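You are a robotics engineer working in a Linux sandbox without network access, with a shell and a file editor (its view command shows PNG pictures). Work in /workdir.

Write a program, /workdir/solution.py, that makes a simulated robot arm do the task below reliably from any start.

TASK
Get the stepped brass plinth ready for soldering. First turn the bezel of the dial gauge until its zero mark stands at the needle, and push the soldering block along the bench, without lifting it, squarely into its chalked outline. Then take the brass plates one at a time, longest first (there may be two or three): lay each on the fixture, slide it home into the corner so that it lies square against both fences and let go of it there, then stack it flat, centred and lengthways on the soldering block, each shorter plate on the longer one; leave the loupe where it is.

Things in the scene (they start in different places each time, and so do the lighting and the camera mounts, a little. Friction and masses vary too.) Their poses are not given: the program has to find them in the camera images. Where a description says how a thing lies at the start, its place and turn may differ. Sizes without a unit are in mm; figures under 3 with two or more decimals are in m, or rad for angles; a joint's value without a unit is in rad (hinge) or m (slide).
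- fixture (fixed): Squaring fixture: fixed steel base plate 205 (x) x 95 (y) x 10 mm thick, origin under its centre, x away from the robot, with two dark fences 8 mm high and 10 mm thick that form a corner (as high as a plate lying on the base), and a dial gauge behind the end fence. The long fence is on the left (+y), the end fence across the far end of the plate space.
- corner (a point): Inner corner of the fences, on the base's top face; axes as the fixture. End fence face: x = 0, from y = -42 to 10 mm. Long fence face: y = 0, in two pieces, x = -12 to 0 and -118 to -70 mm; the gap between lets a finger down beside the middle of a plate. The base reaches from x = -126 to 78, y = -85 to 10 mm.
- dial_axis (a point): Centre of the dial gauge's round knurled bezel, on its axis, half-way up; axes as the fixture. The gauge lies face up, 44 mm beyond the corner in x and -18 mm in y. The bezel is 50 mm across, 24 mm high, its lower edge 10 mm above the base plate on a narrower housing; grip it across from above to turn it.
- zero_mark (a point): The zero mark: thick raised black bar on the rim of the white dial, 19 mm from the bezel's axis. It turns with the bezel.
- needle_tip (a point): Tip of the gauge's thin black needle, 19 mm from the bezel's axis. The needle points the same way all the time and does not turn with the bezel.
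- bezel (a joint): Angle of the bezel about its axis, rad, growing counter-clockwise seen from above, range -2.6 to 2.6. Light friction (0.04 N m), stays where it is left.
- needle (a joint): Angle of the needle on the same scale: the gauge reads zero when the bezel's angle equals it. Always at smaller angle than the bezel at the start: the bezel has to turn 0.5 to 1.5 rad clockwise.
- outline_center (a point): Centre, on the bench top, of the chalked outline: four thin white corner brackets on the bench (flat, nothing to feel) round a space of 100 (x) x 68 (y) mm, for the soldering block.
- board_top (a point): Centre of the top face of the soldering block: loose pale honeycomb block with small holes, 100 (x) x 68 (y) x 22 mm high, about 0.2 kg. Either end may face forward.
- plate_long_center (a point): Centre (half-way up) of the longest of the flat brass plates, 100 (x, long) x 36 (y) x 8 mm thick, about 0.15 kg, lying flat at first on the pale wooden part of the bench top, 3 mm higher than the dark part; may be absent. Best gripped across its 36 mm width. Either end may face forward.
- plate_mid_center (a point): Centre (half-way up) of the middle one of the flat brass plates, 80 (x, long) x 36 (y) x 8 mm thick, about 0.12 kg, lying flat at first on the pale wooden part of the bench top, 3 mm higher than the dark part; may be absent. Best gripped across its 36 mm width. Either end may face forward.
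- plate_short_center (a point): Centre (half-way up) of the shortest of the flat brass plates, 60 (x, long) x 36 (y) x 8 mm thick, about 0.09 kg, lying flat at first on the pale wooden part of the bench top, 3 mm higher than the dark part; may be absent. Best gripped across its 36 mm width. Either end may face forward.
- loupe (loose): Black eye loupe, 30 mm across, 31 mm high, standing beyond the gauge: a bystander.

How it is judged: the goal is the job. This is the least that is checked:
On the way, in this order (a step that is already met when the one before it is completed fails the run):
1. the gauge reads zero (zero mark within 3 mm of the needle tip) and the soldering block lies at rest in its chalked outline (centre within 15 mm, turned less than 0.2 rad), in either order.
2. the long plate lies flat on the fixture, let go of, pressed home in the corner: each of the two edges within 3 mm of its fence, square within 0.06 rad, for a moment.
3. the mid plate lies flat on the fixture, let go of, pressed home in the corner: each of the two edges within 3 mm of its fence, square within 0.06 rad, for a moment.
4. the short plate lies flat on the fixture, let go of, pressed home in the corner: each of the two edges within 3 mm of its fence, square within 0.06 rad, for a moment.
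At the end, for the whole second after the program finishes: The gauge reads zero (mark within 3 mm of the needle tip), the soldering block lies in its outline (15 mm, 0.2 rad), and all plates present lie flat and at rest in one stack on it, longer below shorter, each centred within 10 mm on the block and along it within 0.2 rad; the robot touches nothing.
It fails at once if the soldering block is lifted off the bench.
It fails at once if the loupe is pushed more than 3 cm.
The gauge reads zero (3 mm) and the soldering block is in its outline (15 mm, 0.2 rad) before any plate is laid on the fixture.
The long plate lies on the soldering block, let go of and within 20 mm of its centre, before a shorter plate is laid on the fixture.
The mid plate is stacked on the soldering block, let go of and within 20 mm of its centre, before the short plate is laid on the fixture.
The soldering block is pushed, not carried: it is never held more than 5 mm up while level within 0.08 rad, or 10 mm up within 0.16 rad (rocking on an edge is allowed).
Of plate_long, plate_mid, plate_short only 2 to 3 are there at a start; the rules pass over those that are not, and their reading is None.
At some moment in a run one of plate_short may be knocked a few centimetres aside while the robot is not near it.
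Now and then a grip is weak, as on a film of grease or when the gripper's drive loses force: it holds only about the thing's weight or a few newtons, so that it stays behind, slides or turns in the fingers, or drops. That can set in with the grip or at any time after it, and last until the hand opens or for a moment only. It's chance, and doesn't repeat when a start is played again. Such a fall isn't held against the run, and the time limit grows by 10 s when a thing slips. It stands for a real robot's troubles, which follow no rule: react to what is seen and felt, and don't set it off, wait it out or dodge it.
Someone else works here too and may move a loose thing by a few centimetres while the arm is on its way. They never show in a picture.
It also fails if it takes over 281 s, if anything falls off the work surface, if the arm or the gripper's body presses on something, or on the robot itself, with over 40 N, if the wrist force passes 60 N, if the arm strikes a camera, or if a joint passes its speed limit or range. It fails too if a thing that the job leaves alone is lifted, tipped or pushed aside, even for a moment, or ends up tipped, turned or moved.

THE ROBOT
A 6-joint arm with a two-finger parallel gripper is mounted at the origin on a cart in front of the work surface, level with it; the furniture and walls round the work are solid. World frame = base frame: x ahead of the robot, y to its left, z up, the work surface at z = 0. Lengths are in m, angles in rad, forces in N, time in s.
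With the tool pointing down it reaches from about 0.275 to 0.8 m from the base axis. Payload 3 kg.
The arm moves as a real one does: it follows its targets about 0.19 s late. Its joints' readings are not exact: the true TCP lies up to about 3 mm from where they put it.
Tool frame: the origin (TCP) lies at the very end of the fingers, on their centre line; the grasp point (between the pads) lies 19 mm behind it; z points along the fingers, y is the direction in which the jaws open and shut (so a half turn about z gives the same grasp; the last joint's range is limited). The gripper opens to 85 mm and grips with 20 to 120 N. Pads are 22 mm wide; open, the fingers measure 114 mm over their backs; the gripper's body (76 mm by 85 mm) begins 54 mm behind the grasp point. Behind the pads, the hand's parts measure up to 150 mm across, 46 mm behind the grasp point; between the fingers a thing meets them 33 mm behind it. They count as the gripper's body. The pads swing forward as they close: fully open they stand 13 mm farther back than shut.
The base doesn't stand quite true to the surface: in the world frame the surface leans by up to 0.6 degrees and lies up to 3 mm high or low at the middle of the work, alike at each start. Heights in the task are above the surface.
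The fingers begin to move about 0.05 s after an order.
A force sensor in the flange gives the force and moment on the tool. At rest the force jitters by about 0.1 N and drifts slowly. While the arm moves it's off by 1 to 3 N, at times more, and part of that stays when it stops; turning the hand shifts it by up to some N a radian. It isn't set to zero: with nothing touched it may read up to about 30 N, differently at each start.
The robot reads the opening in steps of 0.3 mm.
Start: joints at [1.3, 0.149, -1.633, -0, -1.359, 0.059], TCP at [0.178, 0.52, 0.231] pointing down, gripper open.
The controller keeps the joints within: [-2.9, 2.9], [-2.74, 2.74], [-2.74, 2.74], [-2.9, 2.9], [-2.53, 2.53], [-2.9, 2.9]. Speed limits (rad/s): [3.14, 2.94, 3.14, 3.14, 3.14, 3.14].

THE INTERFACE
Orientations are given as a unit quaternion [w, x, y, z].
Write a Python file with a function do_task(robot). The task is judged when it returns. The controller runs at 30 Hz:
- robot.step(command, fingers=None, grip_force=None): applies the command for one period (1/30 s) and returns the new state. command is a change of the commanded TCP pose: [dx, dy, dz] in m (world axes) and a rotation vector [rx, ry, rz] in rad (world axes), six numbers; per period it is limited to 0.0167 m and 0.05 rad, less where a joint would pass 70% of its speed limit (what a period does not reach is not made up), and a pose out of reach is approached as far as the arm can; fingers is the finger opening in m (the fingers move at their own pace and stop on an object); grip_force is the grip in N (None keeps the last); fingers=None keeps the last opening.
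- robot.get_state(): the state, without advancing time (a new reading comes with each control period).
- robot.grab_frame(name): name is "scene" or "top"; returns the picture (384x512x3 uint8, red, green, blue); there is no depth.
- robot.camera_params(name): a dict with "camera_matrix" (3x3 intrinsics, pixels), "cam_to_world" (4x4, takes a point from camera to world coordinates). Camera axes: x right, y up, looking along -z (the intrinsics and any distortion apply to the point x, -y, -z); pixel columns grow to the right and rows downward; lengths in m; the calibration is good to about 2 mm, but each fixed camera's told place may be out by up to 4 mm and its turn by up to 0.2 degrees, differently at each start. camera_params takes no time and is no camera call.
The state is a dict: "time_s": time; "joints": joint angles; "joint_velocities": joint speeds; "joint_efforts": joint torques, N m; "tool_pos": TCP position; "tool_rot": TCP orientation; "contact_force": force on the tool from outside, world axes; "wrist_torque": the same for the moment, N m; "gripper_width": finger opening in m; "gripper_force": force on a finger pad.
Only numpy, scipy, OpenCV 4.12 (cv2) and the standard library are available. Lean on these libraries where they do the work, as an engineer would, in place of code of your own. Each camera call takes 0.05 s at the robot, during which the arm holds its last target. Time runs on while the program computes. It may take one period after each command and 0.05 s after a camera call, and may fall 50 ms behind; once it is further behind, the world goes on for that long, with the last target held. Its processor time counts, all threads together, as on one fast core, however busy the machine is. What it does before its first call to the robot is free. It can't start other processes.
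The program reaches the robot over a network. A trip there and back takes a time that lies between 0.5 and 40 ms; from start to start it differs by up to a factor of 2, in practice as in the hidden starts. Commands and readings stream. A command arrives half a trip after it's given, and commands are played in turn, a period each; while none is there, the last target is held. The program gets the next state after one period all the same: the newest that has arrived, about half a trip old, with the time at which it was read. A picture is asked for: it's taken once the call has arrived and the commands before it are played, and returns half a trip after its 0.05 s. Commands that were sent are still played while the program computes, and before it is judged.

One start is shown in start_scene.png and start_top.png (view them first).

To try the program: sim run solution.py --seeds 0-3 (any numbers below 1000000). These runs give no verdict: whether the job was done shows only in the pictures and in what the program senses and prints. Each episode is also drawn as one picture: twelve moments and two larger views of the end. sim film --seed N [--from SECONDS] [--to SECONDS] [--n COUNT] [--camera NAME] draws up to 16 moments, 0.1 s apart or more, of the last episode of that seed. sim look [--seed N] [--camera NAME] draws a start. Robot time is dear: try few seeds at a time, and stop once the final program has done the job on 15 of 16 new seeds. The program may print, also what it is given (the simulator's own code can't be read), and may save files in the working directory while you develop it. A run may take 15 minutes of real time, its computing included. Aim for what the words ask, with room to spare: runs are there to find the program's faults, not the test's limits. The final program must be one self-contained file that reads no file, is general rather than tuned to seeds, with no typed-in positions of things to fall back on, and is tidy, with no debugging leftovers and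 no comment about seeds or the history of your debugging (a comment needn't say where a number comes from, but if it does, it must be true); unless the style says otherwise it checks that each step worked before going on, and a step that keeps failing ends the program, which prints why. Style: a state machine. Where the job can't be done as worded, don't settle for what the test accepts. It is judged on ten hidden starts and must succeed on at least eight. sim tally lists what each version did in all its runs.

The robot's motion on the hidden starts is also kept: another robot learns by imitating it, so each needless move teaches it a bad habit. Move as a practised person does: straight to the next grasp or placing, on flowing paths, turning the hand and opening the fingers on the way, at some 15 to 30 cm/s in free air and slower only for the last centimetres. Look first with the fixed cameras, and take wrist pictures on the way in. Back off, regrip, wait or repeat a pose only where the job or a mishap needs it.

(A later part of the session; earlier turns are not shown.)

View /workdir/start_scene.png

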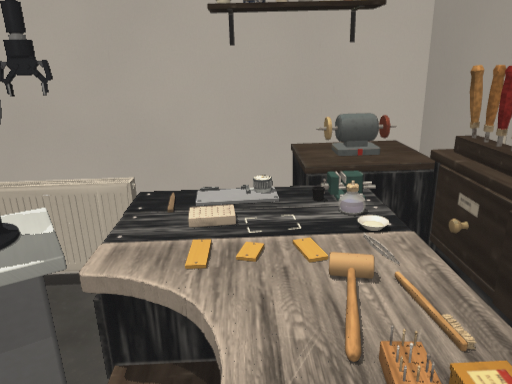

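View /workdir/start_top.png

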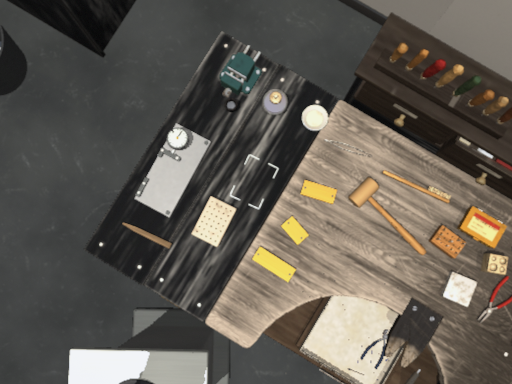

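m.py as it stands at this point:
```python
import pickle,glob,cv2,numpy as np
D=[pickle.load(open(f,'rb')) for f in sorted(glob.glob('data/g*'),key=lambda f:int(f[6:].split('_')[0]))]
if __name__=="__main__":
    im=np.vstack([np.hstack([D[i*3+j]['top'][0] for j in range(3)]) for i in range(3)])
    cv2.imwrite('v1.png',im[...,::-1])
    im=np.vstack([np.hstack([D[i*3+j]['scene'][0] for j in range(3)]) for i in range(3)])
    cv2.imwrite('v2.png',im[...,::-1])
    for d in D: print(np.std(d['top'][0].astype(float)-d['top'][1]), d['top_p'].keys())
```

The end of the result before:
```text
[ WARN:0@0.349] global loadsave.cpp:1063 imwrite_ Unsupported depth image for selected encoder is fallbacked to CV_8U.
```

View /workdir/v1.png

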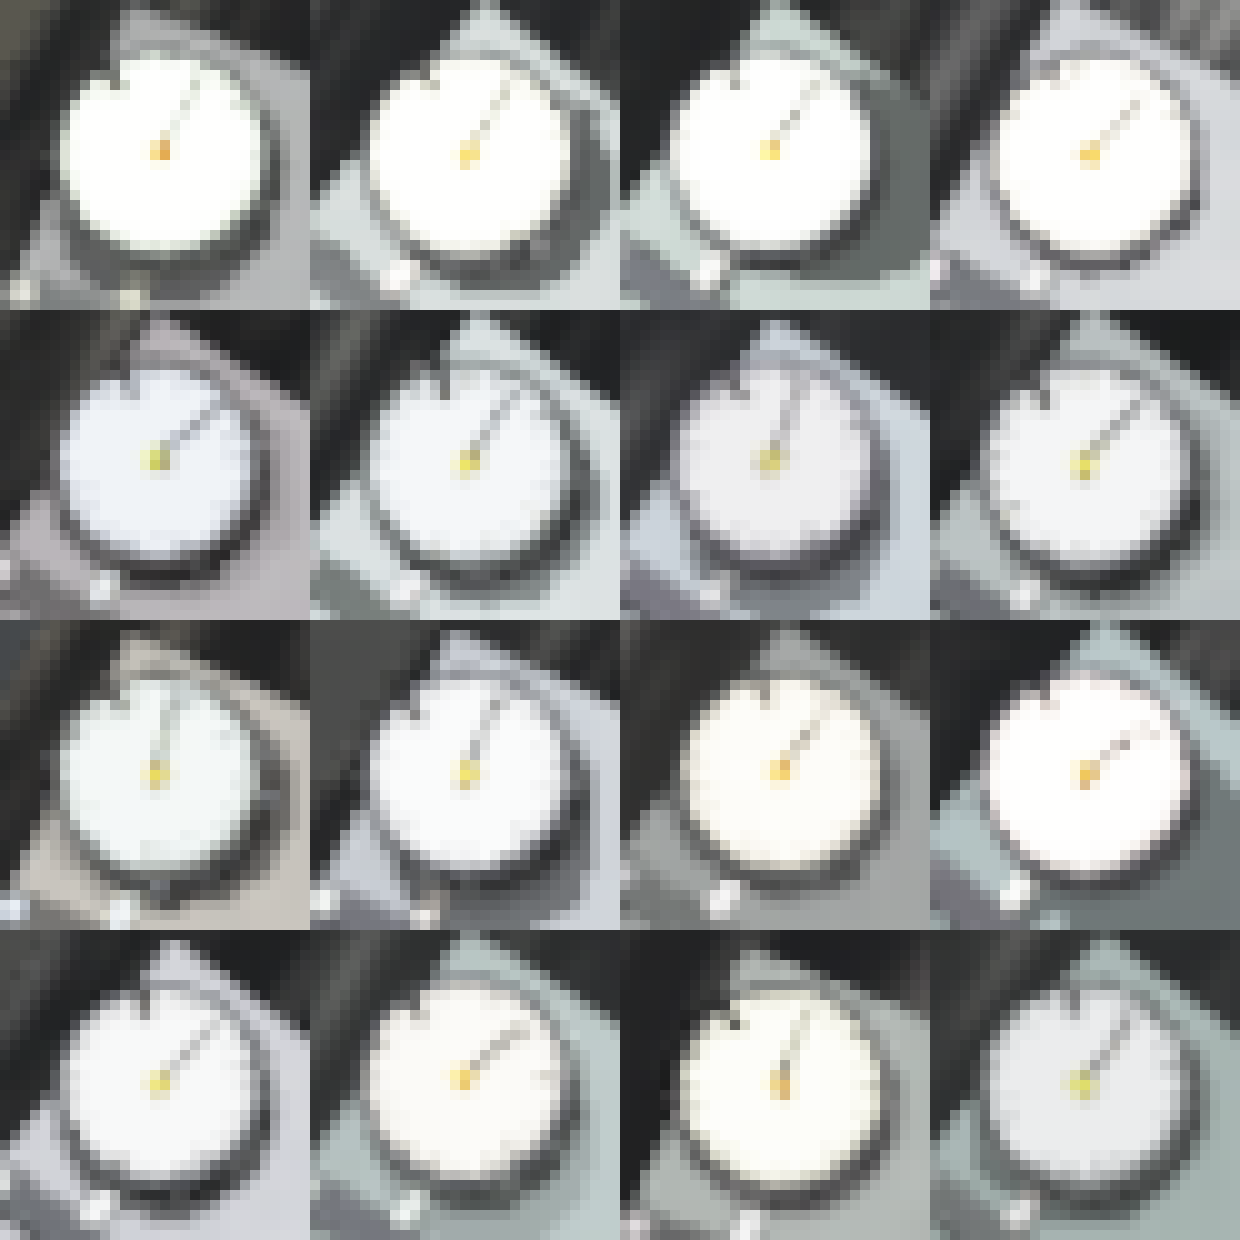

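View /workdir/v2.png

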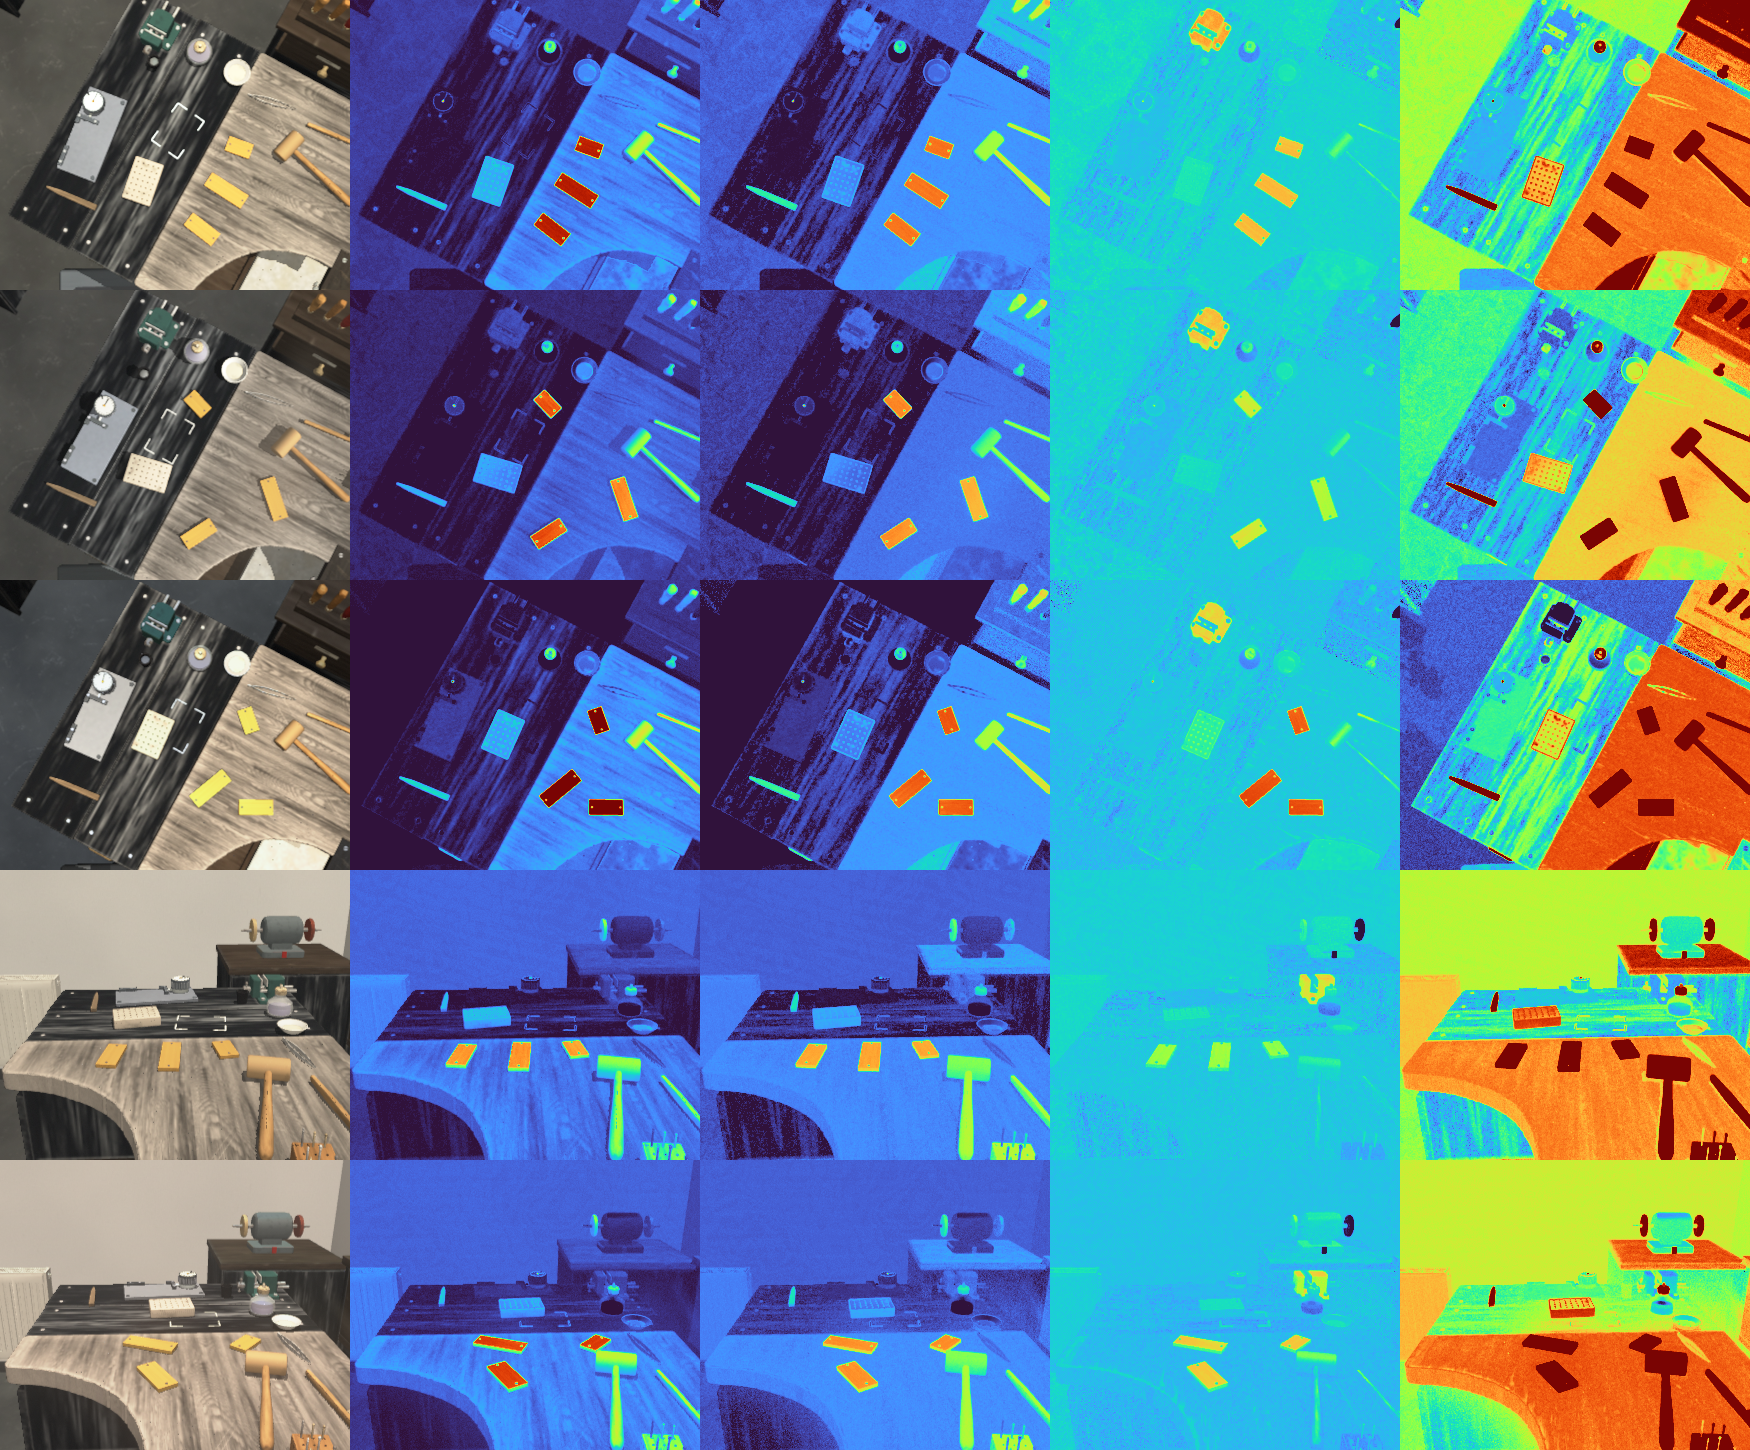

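```bash
cd /workdir; mkdir -p src; cat > src/1_head.py <<'E'
"""Zero the gauge, push the soldering block into its outline, then square and stack the plates.

Things are located in the bench frame: the world as the top camera sees it, with z = 0 on the
dark bench top. Its small offset from the arm's own frame is learnt by touch along the way.
A pose is (x, y, yaw); lengths are in m, angles in rad, forces in N.
"""
from dataclasses import dataclass, replace
from enum import Enum, auto
from itertools import product

import cv2
import numpy as np
from scipy import ndimage, optimize
from scipy.spatial.transform import Rotation

cv2.setNumThreads(1)

# The things.
PLATE_LENGTHS = {"long": 0.100, "mid": 0.080, "short": 0.060}
PLATE_WIDTH, PLATE_THICK = 0.036, 0.008
BLOCK_SIZE = (0.100, 0.068, 0.022)
BASE_SIZE = (0.205, 0.095, 0.010)
CORNER = np.array([0.0235, 0.0375])         # in the fixture's frame
DIAL = CORNER + [0.044, -0.018]
FENCE_GAP_X = -0.041                        # middle of the finger gap, from the corner
DIAL_TOP = 0.044
BEZEL_WIDTH = 0.050
LOUPE_RADIUS, LOUPE_HEIGHT = 0.015, 0.031
STEP_HEIGHT = 0.003                         # pale bench top above the dark one

# The robot.
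DT = 1 / 30
PAD_WIDTH, FINGER_THICK = 0.022, 0.0145
REACH = (0.29, 0.78)

SIGNS = np.array([[1, 1], [-1, 1], [-1, -1], [1, -1]])


class Failure(Exception):
    """The job cannot go on; the message says why."""


# ---------------------------------------------------------------- geometry

def wrap(angle, period=2 * np.pi):
    return (angle + period / 2) % period - period / 2


def heading(yaw):
    return np.stack([np.cos(yaw), np.sin(yaw)], -1)


def turned(xy, yaw):
    xy, c, s = np.asarray(xy, float), np.cos(yaw), np.sin(yaw)
    return np.stack([c * xy[..., 0] - s * xy[..., 1], s * xy[..., 0] + c * xy[..., 1]], -1)


def to_world(pose, xy):
    return pose[..., :2] + turned(xy, pose[..., 2])


def to_local(pose, xy):
    return turned(xy - pose[..., :2], -pose[..., 2])


def extend(xy, third):
    """Points xy with a third coordinate (a height or a yaw) appended."""
    xy = np.asarray(xy, float)
    return np.concatenate([xy, np.broadcast_to(third, xy.shape[:-1])[..., None]], -1)


def lattice(length, width, pitch=0.004):
    """Points that fill a rectangle about the origin, edges included."""
    xs, ys = (np.linspace(-a / 2, a / 2, int(a / pitch) + 2) for a in (length, width))
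    return np.stack(np.meshgrid(xs, ys), -1).reshape(-1, 2)


@dataclass(frozen=True, eq=False)
class Box:
    """A cuboid; z is the height of its underside and slope its rise along its own x and y."""
    size: tuple
    pose: np.ndarray
    z: float = 0.0
    slope: tuple = (0.0, 0.0)

    @property
    def top(self):
        return self.z + self.size[2]

    def corners(self):
        half = np.array(self.size) / 2
        local = np.vstack([extend(SIGNS, -1), extend(SIGNS, 1)]) * half
        local = local @ cv2.Rodrigues(np.array([self.slope[1], -self.slope[0], 0.0]))[0].T
        return extend(to_world(self.pose, local[:, :2]), local[:, 2] + self.z + half[2])

    def shifted(self, change):
        """The box after a change of (x, y, yaw, z, slope along x, slope along y)."""
        return Box(self.size, self.pose + change[:3], self.z + change[3],
                   tuple(self.slope + change[4:]))

    def distance(self, xy):
        """Distance of points from the footprint, negative inside."""
        out = np.abs(to_local(self.pose, xy)) - np.array(self.size[:2]) / 2
        x, y = out[..., 0], out[..., 1]
        return np.hypot(np.maximum(x, 0), np.maximum(y, 0)) + np.minimum(np.maximum(x, y), 0)


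def pose_error(pose, goal):
    """Distance and angle between two poses of a thing whose ends are alike."""
    return np.linalg.norm(pose[:2] - goal[:2]), abs(wrap(pose[2] - goal[2], np.pi))


class Grid:
    """A square raster on the bench; columns run along x, rows along y."""

    def __init__(self, centre, radius, pitch=0.002):
        ticks = np.arange(-round(radius / pitch), round(radius / pitch) + 1) * pitch
        self.xy = np.stack(np.meshgrid(ticks, ticks), -1) + centre
        self.pitch = pitch

    def lookup(self, raster, xy):
        cell = (np.asarray(xy) - self.xy[0, 0]) / self.pitch
        return sample(raster, cell)

    def distance_to(self, mask):
        return cv2.distanceTransform((~mask).astype(np.uint8), cv2.DIST_L2, 5) * self.pitch


def sample(image, pixels):
    """Bilinear values of an image at (column, row) positions; zero outside it."""
    where = pixels.reshape(-1, 2).T[::-1]
    values = ndimage.map_coordinates(image, where, order=1, output=np.float32)
    return values.reshape(pixels.shape[:-1])


def ramp(value, low, high):
    return np.clip((value - low) / (high - low), 0, 1)


def morph(mask, operation, size):
    kernel = cv2.getStructuringElement(cv2.MORPH_ELLIPSE, (size, size))
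    return cv2.morphologyEx(mask.astype(np.uint8), operation, kernel) > 0


E
cat > src/2_vision.py <<'E'
# ---------------------------------------------------------------- vision

@dataclass(frozen=True, eq=False)
class Camera:
    matrix: np.ndarray
    axes: np.ndarray        # columns: right, down, ahead
    place: np.ndarray

    @classmethod
    def from_params(cls, params):
        pose = np.array(params["cam_to_world"])
        return cls(np.array(params["camera_matrix"]), pose[:3, :3] * [1, -1, -1], pose[:3, 3])

    def project(self, points):
        rays = (points - self.place) @ (self.axes @ self.matrix.T)
        return rays[..., :2] / rays[..., 2:]

    def shifted(self, change):
        return Camera(self.matrix, cv2.Rodrigues(change[3:])[0] @ self.axes,
                      self.place + change[:3])


class View:
    """One picture, with how much each pixel looks like each material and what the arm hides."""

    def __init__(self, image, camera, arm_hulls=()):
        self.camera = camera
        red, self.green, self.blue = cv2.split(image.astype(np.float32))
        level = self.green + 20
        self.yellow = (self.green - self.blue) / level
        self.warmth = ((red + self.green) / 2 - self.blue) / level
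        greenish = (2 * self.green - red - self.blue) / level
        self.material = {"brass": ramp(self.yellow, 0.2, 0.42) * ramp(greenish, 0.08, 0.16)}
        self.visible = np.ones(level.shape, np.float32)
        for hull in arm_hulls:
            self.blank(self.visible, hull)

    def blank(self, image, points):
        pixels = np.clip(self.camera.project(points), -4000, 4000)
        cv2.fillConvexPoly(image, cv2.convexHull(np.rint(pixels).astype(np.int32)), 0)

    def at(self, image, xy, z):
        return sample(image, self.camera.project(extend(xy, z)))

    def sees(self, xy, z):
        return self.at(self.visible, xy, z).min() > 0.99


def best_match(grid, evidence, template, radius, yaw_step):
    """Pose at which template(local points) agrees best with the evidence."""
    patch = Grid((0, 0), radius, grid.pitch).xy
    x, y, w, h = cv2.boundingRect((evidence > 0).astype(np.uint8))
    if w == 0:
        return None
    edge = len(patch) // 2
    crop = np.s_[max(y - edge, 0):y + h + edge, max(x - edge, 0):x + w + edge]
    best_score, best = -np.inf, None
    for yaw in np.arange(-np.pi / 2, np.pi / 2, yaw_step):
        kernel = template(turned(patch, -yaw)).astype(np.float32)
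        scores = cv2.filter2D(evidence[crop], -1, kernel, borderType=cv2.BORDER_CONSTANT)
        _, score, _, (col, row) = cv2.minMaxLoc(scores)
        if score > best_score:
            best_score, best = score, extend(grid.xy[crop][row, col], yaw)
    return best


def search_box(views, material, size, z, grid, others=()):
    """Rough place of a flat-lying box anywhere on the grid, the other boxes left out."""
    seen = np.zeros(grid.xy.shape[:2], bool)
    filled = np.ones(seen.shape, np.float32)
    for view, height in product(views, (z + 0.15 * size[2], z + 0.85 * size[2])):
        pixels = view.camera.project(extend(grid.xy, height))
        visible = sample(view.visible, pixels) > 0.99
        filled = np.where(visible, np.minimum(filled, sample(view.material[material], pixels)),
                          filled)
        seen |= visible
    for other in others:
        filled[other.distance(grid.xy) < 0.002] = 0
    filled *= morph(filled > 0.3, cv2.MORPH_OPEN, 5)
    shape = Box(size, np.zeros(3))

    def template(xy):
        return np.interp(shape.distance(xy), [-0.002, 0.002, 0.006, 0.008], [1, -0.5, -0.5, 0])

    pose = best_match(grid, (2 * filled - 1) * seen, template,
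                      np.hypot(*size[:2]) / 2 + 0.008, 0.012 / size[0])
    return None if pose is None else Box(size, pose, z)


def silhouette_edges(view, material, box):
    """Where the picture shows the box's silhouette.

    Returns the edge points as weights of the box's corners, their outward normals in the
    picture, the positions measured along those normals, and how many points were in sight.
    """
    pixels = view.camera.project(box.corners())
    hull = cv2.convexHull(pixels.astype(np.float32), returnPoints=False).ravel()
    weights, normals = [np.empty((0, 8))], [np.empty((0, 2))]
    for a, b in zip(hull, np.roll(hull, -1)):
        along = pixels[b] - pixels[a]
        length = np.linalg.norm(along)
        if length > 2.5:
            share = np.linspace(1.2, length - 1.2, max(int(length / 1.5), 1))[:, None] / length
            weights.append((1 - share) * np.eye(8)[a] + share * np.eye(8)[b])
            normals.append(np.tile([along[1] / length, -along[0] / length], (len(share), 1)))
    weights, normals = np.vstack(weights), np.vstack(normals)
    points = view.camera.project(weights @ box.corners())
    probes = points[:, None] + normals[:, None] * np.arange(-3.25, 3.5, 0.5)[:, None]
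    profile = sample(view.material[material], probes)
    in_sight = sample(view.visible, probes).min(1) > 0.99
    found = in_sight & (profile[:, :3].max(1) > 0.65) & (profile[:, -2:].max(1) < 0.35)
    profile = np.maximum.accumulate(profile[:, ::-1], axis=1)     # closes holes and screws
    measured = (points * normals).sum(1) + 0.5 * ramp(profile, 0.3, 0.7).sum(1) - 3.5
    return weights[found], normals[found], measured[found], in_sight.sum()


def edge_misfit(camera, box, edges):
    weights, normals, measured, _ = edges
    return (camera.project(weights @ box.corners()) * normals).sum(1) - measured


def robust_update(misfit, change, spread):
    """Reweighted Gauss-Newton step on pixel misfits; spread is each parameter's prior range."""
    free = np.flatnonzero(spread)
    units = np.diag(spread)[free]
    base = misfit(change)
    jacobian = np.stack([(misfit(change + 0.01 * unit) - base) / 0.01 for unit in units], 1)
    step = np.zeros(len(free))
    for scale in (3.0, 1.0, 0.5):
        weight = 2 / (1 + ((base + jacobian @ step) / scale) ** 2)
        step = np.linalg.solve(jacobian.T * weight @ jacobian + np.eye(len(free)),
                               -jacobian.T @ (weight * base) - change[free] / spread[free])
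    return change + step @ units


ON_SURFACE = np.array([0.03, 0.03, 0.5, 0, 0, 0])
ANY_POSE = np.array([0.03, 0.03, 0.5, 0.02, 0.2, 0.2])


def fit_box(views, material, box, spread=ON_SURFACE, rounds=4):
    """The box moved onto its silhouette in the pictures."""
    change = np.zeros(6)
    for _ in range(rounds):
        edges = [silhouette_edges(view, material, box.shifted(change)) for view in views]
        change = robust_update(
            lambda c: np.concatenate([edge_misfit(view.camera, box.shifted(c), found)
                                      for view, found in zip(views, edges)]), change, spread)
    return box.shifted(change)


def agreement(views, material, box):
    """Share of the box's silhouette that the pictures bear out; 0 if too little is in sight."""
    hits = in_sight = 0
    for view in views:
        edges = silhouette_edges(view, material, box)
        hits += np.sum(np.abs(edge_misfit(view.camera, box, edges)) < 1.2)
        in_sight += edges[3]
    return hits / in_sight if in_sight >= 12 else 0.0


def register(view, landmarks):
    """Correct a view's camera so that it agrees with (material, box) pairs located from above."""
    told, change = view.camera, np.zeros(6)
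    for _ in range(5):
        edges = [silhouette_edges(view, material, box) for material, box in landmarks]
        change = robust_update(
            lambda c: np.concatenate([edge_misfit(told.shifted(c), box, found)
                                      for (_, box), found in zip(landmarks, edges)]),
            change, np.full(6, 0.005))
        view.camera = told.shifted(change)
    return view.camera


def find_fixture(top, grid):
    neutral = 1 - ramp(top.warmth, 0.08, 0.12)
    top.material["steel"] = ramp(top.green, 80, 110) * neutral
    # The white dial with its brass hub tells the fixture from other grey things.
    patch = np.linalg.norm(Grid((0, 0), 0.03, grid.pitch).xy, axis=-1)
    white, yellow = (top.at(image, grid.xy, DIAL_TOP) for image in (top.blue, top.yellow))

    def mean(raster, inner, outer):
        ring = (patch >= inner) & (patch <= outer)
        return cv2.filter2D(raster, -1, ring.astype(np.float32) / ring.sum())

    face = mean(white, 0.006, 0.02)
    score = (ramp(face, 110, 200) * ramp(face - mean(white, 0.024, 0.028), 0, 60)
             * (mean(yellow, 0, 0.003) - mean(yellow, 0.006, 0.02)))
    _, best, _, (col, row) = cv2.minMaxLoc(score)
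    if best < 0.05:
        raise Failure("the dial gauge is not to be seen")
    dial = grid.xy[row, col]
    yaws = np.arange(-np.pi, np.pi, 0.02)
    poses = extend(dial - turned(DIAL, yaws), yaws)
    points = to_world(poses[:, None], lattice(*BASE_SIZE[:2], 0.008))
    pose = poses[top.at(top.material["steel"], points, BASE_SIZE[2]).sum(1).argmax()]
    shade = np.median(top.at(top.green, to_world(pose, lattice(*BASE_SIZE[:2])), BASE_SIZE[2]))
    top.material["steel"] = ramp(top.green, 40, shade) * neutral
    face = fit_box([top], "steel", Box((*BASE_SIZE[:2], 1e-4), pose, BASE_SIZE[2]))
    if agreement([top], "steel", face) < 0.35:
        raise Failure("the fixture is not to be seen")
    return Box(BASE_SIZE, face.pose)


def read_gauge(top, fixture, needle=None):
    """Directions of the needle and of the zero mark in the bench frame."""
    near = Grid(to_world(fixture.pose, DIAL), 0.007, 0.0005).xy
    hub = top.at(top.green - top.blue, near, DIAL_TOP)
    hub = np.maximum(hub - 0.7 * np.median(hub) - 0.3 * hub.max(), 0)
    centre = np.average(near.reshape(-1, 2), axis=0, weights=hub.ravel() + 1e-9)
    angles = np.linspace(-np.pi, np.pi, 360, endpoint=False)

    def darkness(inner, outer):
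        rings = centre + np.linspace(inner, outer, 10)[:, None, None] * heading(angles)
        shade = top.at(top.green, rings, DIAL_TOP).mean(0)
        clean = ndimage.grey_closing(shade, 45, mode="wrap")
        return ndimage.gaussian_filter1d(1 - shade / clean, 3, mode="wrap")

    def peak(profile):
        offsets = wrap(angles - angles[profile.argmax()])
        weights = np.maximum(profile - 0.4 * profile.max(), 0) * (np.abs(offsets) < 0.3)
        return angles[profile.argmax()] + np.average(offsets, weights=weights + 1e-12)

    rim = darkness(0.016, 0.0195)
    if needle is None:
        needle = peak(darkness(0.006, 0.014))
        rim *= np.abs(wrap(angles - needle - 1.0)) < 0.75       # the mark's range at the start
    return needle, peak(rim)


class Bench:
    """The bench top: where the step up to the pale wood runs and where things may be put."""

    def __init__(self, top, fixture, grid):
        self.grid = grid
        self.warmth = cv2.blur(top.at(top.warmth, grid.xy, STEP_HEIGHT), (3, 3))
        self.shade = top.at(top.green, grid.xy, STEP_HEIGHT)
        labels, _ = ndimage.label(morph((self.warmth > 0.1) & (self.shade > 75), cv2.MORPH_OPEN, 7))
        if not labels.any():
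            raise Failure("the pale part of the bench is not to be seen")
        self.wood = ndimage.binary_fill_holes(labels == np.bincount(labels[labels > 0]).argmax())
        rim = self.wood & ~morph(self.wood, cv2.MORPH_ERODE, 3) & (fixture.distance(grid.xy) < 0.3)
        rho, theta = cv2.HoughLines(rim.astype(np.uint8), 1, 0.005, 20)[0, 0]
        self.normal = heading(float(theta))
        self.origin = grid.xy[0, 0] + self.normal * rho * grid.pitch
        self.normal *= -np.sign(self.past_step(fixture.pose[:2]))
        self.wood_points = grid.xy[self.wood & (self.past_step(grid.xy) < 0.2)][::40]

    def past_step(self, xy):
        """How far points lie on the pale side of the step."""
        return (xy - self.origin) @ self.normal

    def rest(self, plate):
        """The plate as it lies on the bench: on either level, or leaning on the step."""
        past = self.past_step(to_world(plate.pose, SIGNS * plate.size[:2] / 2))
        if past.mean() > 0 or past.max() < 0:
            return Box(plate.size, plate.pose, STEP_HEIGHT * (past.mean() > 0))
        rise = STEP_HEIGHT / -past.min()
        return Box(plate.size, plate.pose, rise * (past.mean() - past.min()),
                   tuple(rise * turned(self.normal, -plate.pose[2])))

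    def mark_ceramic(self, view):
        """The block has the pale wood's tint in any light, but lies on the dark side."""
        tint = np.median(view.at(view.warmth, self.wood_points, STEP_HEIGHT)
                         [view.at(view.visible, self.wood_points, STEP_HEIGHT) > 0.99])
        ceramic = ramp(view.warmth, tint - 0.11, tint - 0.06) * (1 - view.material["brass"])
        ceramic *= ramp(view.green / (cv2.dilate(view.green, np.ones((3, 3))) + 1), 0.3, 0.7)
        ceramic *= ramp(view.green, 55, 95)
        along = turned(self.normal, np.pi / 2)
        span = (self.wood_points - self.origin) @ along
        view.blank(ceramic, extend([self.origin + a * along + b * self.normal for a, b in
                                    product((span.min(), span.max()), (0, 0.2))], STEP_HEIGHT))
        view.material["ceramic"] = ceramic


BRACKET_CORNER = np.array([0.054, 0.038])
BRACKET_ARM = 0.021
CHALK_POINTS = np.concatenate([sign * (BRACKET_CORNER - np.linspace(0, BRACKET_ARM, 10)[:, None] * arm)
                               for sign, arm in product(SIGNS, np.eye(2))])


def chalk_evidence(top, covers):
    """Picture that is positive on thin white lines, negative off them and zero where covered."""
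    ridge = cv2.morphologyEx(top.blue, cv2.MORPH_TOPHAT, np.ones((4, 4), np.uint8))
    open_view = top.visible.copy()
    for box in covers:
        top.blank(open_view, replace(box, size=tuple(np.add(box.size, [0.003, 0.003, 0]))).corners())
    return (ramp(ridge, 25, 150) * ramp(top.blue, 90, 150) - 0.2) * open_view


def fit_outline(top, evidence, pose):
    """The outline moved onto its chalk, and how much of the chalk is seen there."""
    smooth = cv2.GaussianBlur(evidence, (0, 0), 0.7)
    fit = optimize.minimize(
        lambda p: -top.at(smooth, to_world(p, CHALK_POINTS), 0).mean(), pose, method="Nelder-Mead",
        options={"initial_simplex": np.vstack([pose, pose + np.diag([0.002, 0.002, 0.04])]),
                 "xatol": 1e-3, "fatol": 1e-4})
    return fit.x, -fit.fun


def find_outline(top, bench, covers):
    evidence = chalk_evidence(top, covers)
    raster = top.at(evidence, bench.grid.xy, 0)
    raster[~bench.dark] = -0.2

    def template(xy):
        gaps = np.abs(xy)[..., None, :] - CHALK_POINTS[:20]
        return np.exp(-(gaps ** 2).sum(-1).min(-1) / 0.0025 ** 2)

    pose = best_match(bench.grid, raster, template, 0.07, 0.06)
    if pose is not None:
        pose, chalk = fit_outline(top, evidence, pose)
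        if chalk > 0.02:
            return pose
    raise Failure("the chalked outline is not to be seen")


E
cat > t1.py <<'E'
from m import *
import time
exec(open('src/1_head.py').read()+open('src/2_vision.py').read())
np.set_printoptions(precision=4,suppress=True,linewidth=200)
G=Grid((0.5,-0.2),0.44)
tiles=[];cer=[]
for i,d in enumerate(D):
    t0=time.process_time()
    top=View(d['top'][0],Camera.from_params(d['top_p'])); sc=View(d['scene'][0],Camera.from_params(d['scene_p']))
    fx=find_fixture(top,G); t1=time.process_time()
    n,mk=read_gauge(top,fx); b=Bench(top,fx,G); b.mark_ceramic(top); b.mark_ceramic(sc); t2=time.process_time()
    C=Grid((0.5,-0.2),0.36,0.003)
    bl=fit_box([top],'ceramic',search_box([top],'ceramic',BLOCK_SIZE,0,C))
    pl=[];s=''
    for nm,L in PLATE_LENGTHS.items():
        p=search_box([top],'brass',(L,PLATE_WIDTH,PLATE_THICK),0.003,C,pl)
        if p is None: continue
        p=fit_box([top],'brass',b.rest(p)); a=agreement([top],'brass',p); s+=f' {nm}:{a:.2f}'
        if a>.9: pl.append(b.rest(p))
    t3=time.process_time()
    lm=[('ceramic',bl)]+[('brass',p) for p in pl]
    register(sc,lm)
    print(i,fx.pose,f'ndl {n-fx.pose[2]:.2f} turn {mk-n:.2f} blk {agreement([top],"ceramic",bl):.2f}',s,b.normal,round(b.origin@b.normal,4),np.diff([t0,t1,t2,t3]))
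    print('    ',*[(np.round((fit_box([sc],m_,x).pose-x.pose)*1000,1),round(float(agreement([sc],m_,x)),2)) for m_,x in lm])
    cer.append(np.vstack([top.material['ceramic'][100:300,110:350],sc.material['ceramic'][150:260,130:370]])*255)
    if i in(0,7,9,11):
        g=Grid((0.56,-0.225),0.1,0.00025); tiles.append(top.at(top.blue,(0.56,-0.225)+turned(g.xy-(0.56,-0.225),-.52),0))
cv2.imwrite('v1.png',np.vstack([np.hstack(tiles[:2]),np.hstack(tiles[2:])]).astype(np.uint8))
cv2.imwrite('v2.png',np.vstack([np.hstack(cer[:8]),np.hstack(cer[8:])]).astype(np.uint8))
E
python3 t1.py
```

View /workdir/v1.png

View /workdir/v2.png

```text
0 [ 0.5586 -0.0544 -0.3905] ndl -0.11 turn 1.06 blk 1.00  long:0.99 mid:0.98 short:0.98 [-0.5062 -0.8624] 0.0136 [0.0909 0.0434 0.2438]
     (array([ 0.2,  0.8, 10.3]), 0.99) (array([-0.2, -0.6,  4.4]), 0.67) (array([-1.8, -0.6, 38.9]), 0.41) (array([  0.5,  -1.9, -60.5]), 0.42)
1 [ 0.57   -0.0854 -0.6719] ndl 0.17 turn 0.99 blk 1.00  long:1.00 mid:1.00 short:1.00 [-0.5062 -0.8624] 0.0156 [0.057  0.0399 0.2238]
     (array([-1.7,  1.1, -9.9]), 0.38) (array([ 0. ,  1.3, 14.6]), 0.65) (array([ -2.4,  -4.2, -19.6]), 0.84) (array([ 0.5, -0.5,  8.7]), 0.97)
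2 [ 0.5555 -0.0919 -0.6475] ndl 0.06 turn 1.04 blk 0.99  long:0.99 mid:1.00 [-0.5062 -0.8624] 0.0136 [0.0495 0.0317 0.1967]
     (array([-0.3, -0. , 13.4]), 0.94) (array([  0.1,  -0.2, -10.3]), 0.98) (array([-0.4,  1.2, 34. ]), 0.89)
3 [ 0.475  -0.2062 -0.5023] ndl -0.23 turn 1.16 blk 1.00  long:0.68 mid:0.97 short:0.96 [-0.4932 -0.8699] 0.0291 [0.0532 0.0318 0.2101]
     (array([-0.2,  0.1,  8.7]), 0.65) (array([-0.2,  1.1, 15.5]), 0.88) (array([ 0.6, -0.4, 11.6]), 0.89)
4 [ 0.5751 -0.0663 -0.5913] ndl -0.27 turn 1.19 blk 1.00  long:1.00 mid:1.00 short:1.00 [-0.5019 -0.8649] 0.0194 [0.0478 0.0296 0.1689]
     (array([-0.2,  0. ,  6.1]), 0.98) (array([-0.2,  0.6,  5.3]), 1.0) (array([ 0.1, -0.3, 14.1]), 0.98) (array([  1.3,  -1.9, -13.2]), 0.74)
5 [ 0.5811 -0.0819 -0.656 ] ndl 0.09 turn 0.85 blk 1.00  long:1.00 mid:1.00 short:1.00 [-0.5062 -0.8624] 0.0176 [0.0495 0.0307 0.1821]
     (array([-0.8,  0.8, -3.6]), 0.51) (array([ 2.2,  2.2, -7.1]), 0.77) (array([ 2.4,  4.7, 51.5]), 0.47) (array([ -0.6,   2. , -96.9]), 0.56)
6 [ 0.613  -0.1027 -0.5617] ndl 0.23 turn 0.80 blk 0.90  long:1.00 mid:0.69 short:0.98 [-0.4932 -0.8699] 0.0251 [0.0534 0.032  0.1798]
     (array([-0.5, -0.6, 15.4]), 0.73) (array([ 0.1,  1.8, 23.4]), 0.81) (array([  1.2,  -0. , -45.9]), 0.88)
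7 [ 0.5682 -0.0606 -0.6051] ndl -0.06 turn 1.20 blk 1.00  long:1.00 mid:1.00 short:1.00 [-0.5019 -0.8649] 0.0194 [0.0527 0.0342 0.1887]
     (array([-3.3,  2.3,  5.4]), 0.36) (array([ 0. ,  0.8, -0.1]), 0.81) (array([ 1.6,  0.5, 24.5]), 0.87) (array([  0.2,  -1. , -32.4]), 0.84)
8 [ 0.5867 -0.0724 -0.4415] ndl 0.22 turn 0.68 blk 0.28  long:1.00 mid:1.00 short:1.00 [-0.5062 -0.8624] 0.0176 [0.0506 0.0303 0.1433]
     (array([-1.1,  0.6, -2.7]), 0.01) (array([ 1.3,  2.6, 14.1]), 0.6) (array([ -0. ,   2.3, -13.9]), 0.49) (array([ 5.6,  0.5, 85. ]), 0.43)
9 [ 0.5647 -0.0392 -0.444 ] ndl 0.13 turn 1.05 blk 1.00  long:1.00 mid:1.00 [-0.5019 -0.8649] 0.0154 [0.0471 0.0309 0.1523]
     (array([-0.1,  0.1, -0.1]), 1.0) (array([ 1. , -0.5, 10.3]), 0.91) (array([-0.3,  0.3, 12.9]), 0.96)
10 [ 0.5836 -0.0944 -0.6306] ndl 0.00 turn 0.81 blk 0.74  long:1.00 mid:1.00 [-0.5019 -0.8649] 0.0174 [0.0528 0.0338 0.198 ]
     (array([  0.9,   0.5, -28.8]), 0.31) (array([0. , 0.5, 1.1]), 0.97) (array([  0.9,  -0.8, -24.9]), 0.63)
11 [ 0.5365 -0.0822 -0.6663] ndl -0.17 turn 1.35 blk 1.00  long:0.99 mid:1.00 short:0.98 [-0.5019 -0.8649] 0.0234 [0.0492 0.0327 0.2254]
     (array([-0.2,  0.3, -6.2]), 0.99) (array([ 0.2, -0.1, -9.3]), 0.97) (array([-0.9,  0.8, 38.1]), 0.69) (array([  0.6,  -1.3, -41.9]), 0.78)
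12 [ 0.6068 -0.067  -0.6238] ndl -0.08 turn 0.94 blk 1.00  long:1.00 mid:1.00 short:1.00 [-0.5019 -0.8649] 0.0174 [0.0554 0.0378 0.1882]
     (array([-0.6, -0.1,  0.8]), 0.94) (array([ 2.5,  0.5, 10.4]), 0.75) (array([  0.1,   2.6, -48.6]), 0.89) (array([ -0. ,   0.2, -24.6]), 0.62)
13 [ 0.5904 -0.0859 -0.5993] ndl -0.23 turn 1.42 blk 0.85  long:1.00 mid:1.00 short:1.00 [-0.5019 -0.8649] 0.0174 [0.0529 0.0325 0.2319]
     (array([-0.4, -0.7, 18.6]), 0.95) (array([ 1.4, -0.8, 16. ]), 0.87) (array([  0.3,   1.5, -24.8]), 0.98) (array([ -0.7,   0.9, -25.1]), 0.92)
14 [ 0.5933 -0.1212 -0.4159] ndl 0.10 turn 0.92 blk 0.96  long:0.73 mid:1.00 short:1.00 [-0.4976 -0.8674] 0.0193 [0.0512 0.031  0.2095]
     (array([0.6, 0.2, 8.4]), 0.5) (array([ 0. , -0. , -4.1]), 0.8) (array([  0.2,   1.3, -25.1]), 0.74)
15 [ 0.5688 -0.0629 -0.6609] ndl 0.01 turn 0.76 blk 0.98  long:1.00 mid:0.65 short:0.98 [-0.5019 -0.8649] 0.0174 [0.0509 0.0301 0.1653]
     (array([ 0. , -0.1, -3.8]), 1.0) (array([ 0.5,  0.2, -7.9]), 0.98) (array([-0.1,  1. , -1.8]), 0.96)
```

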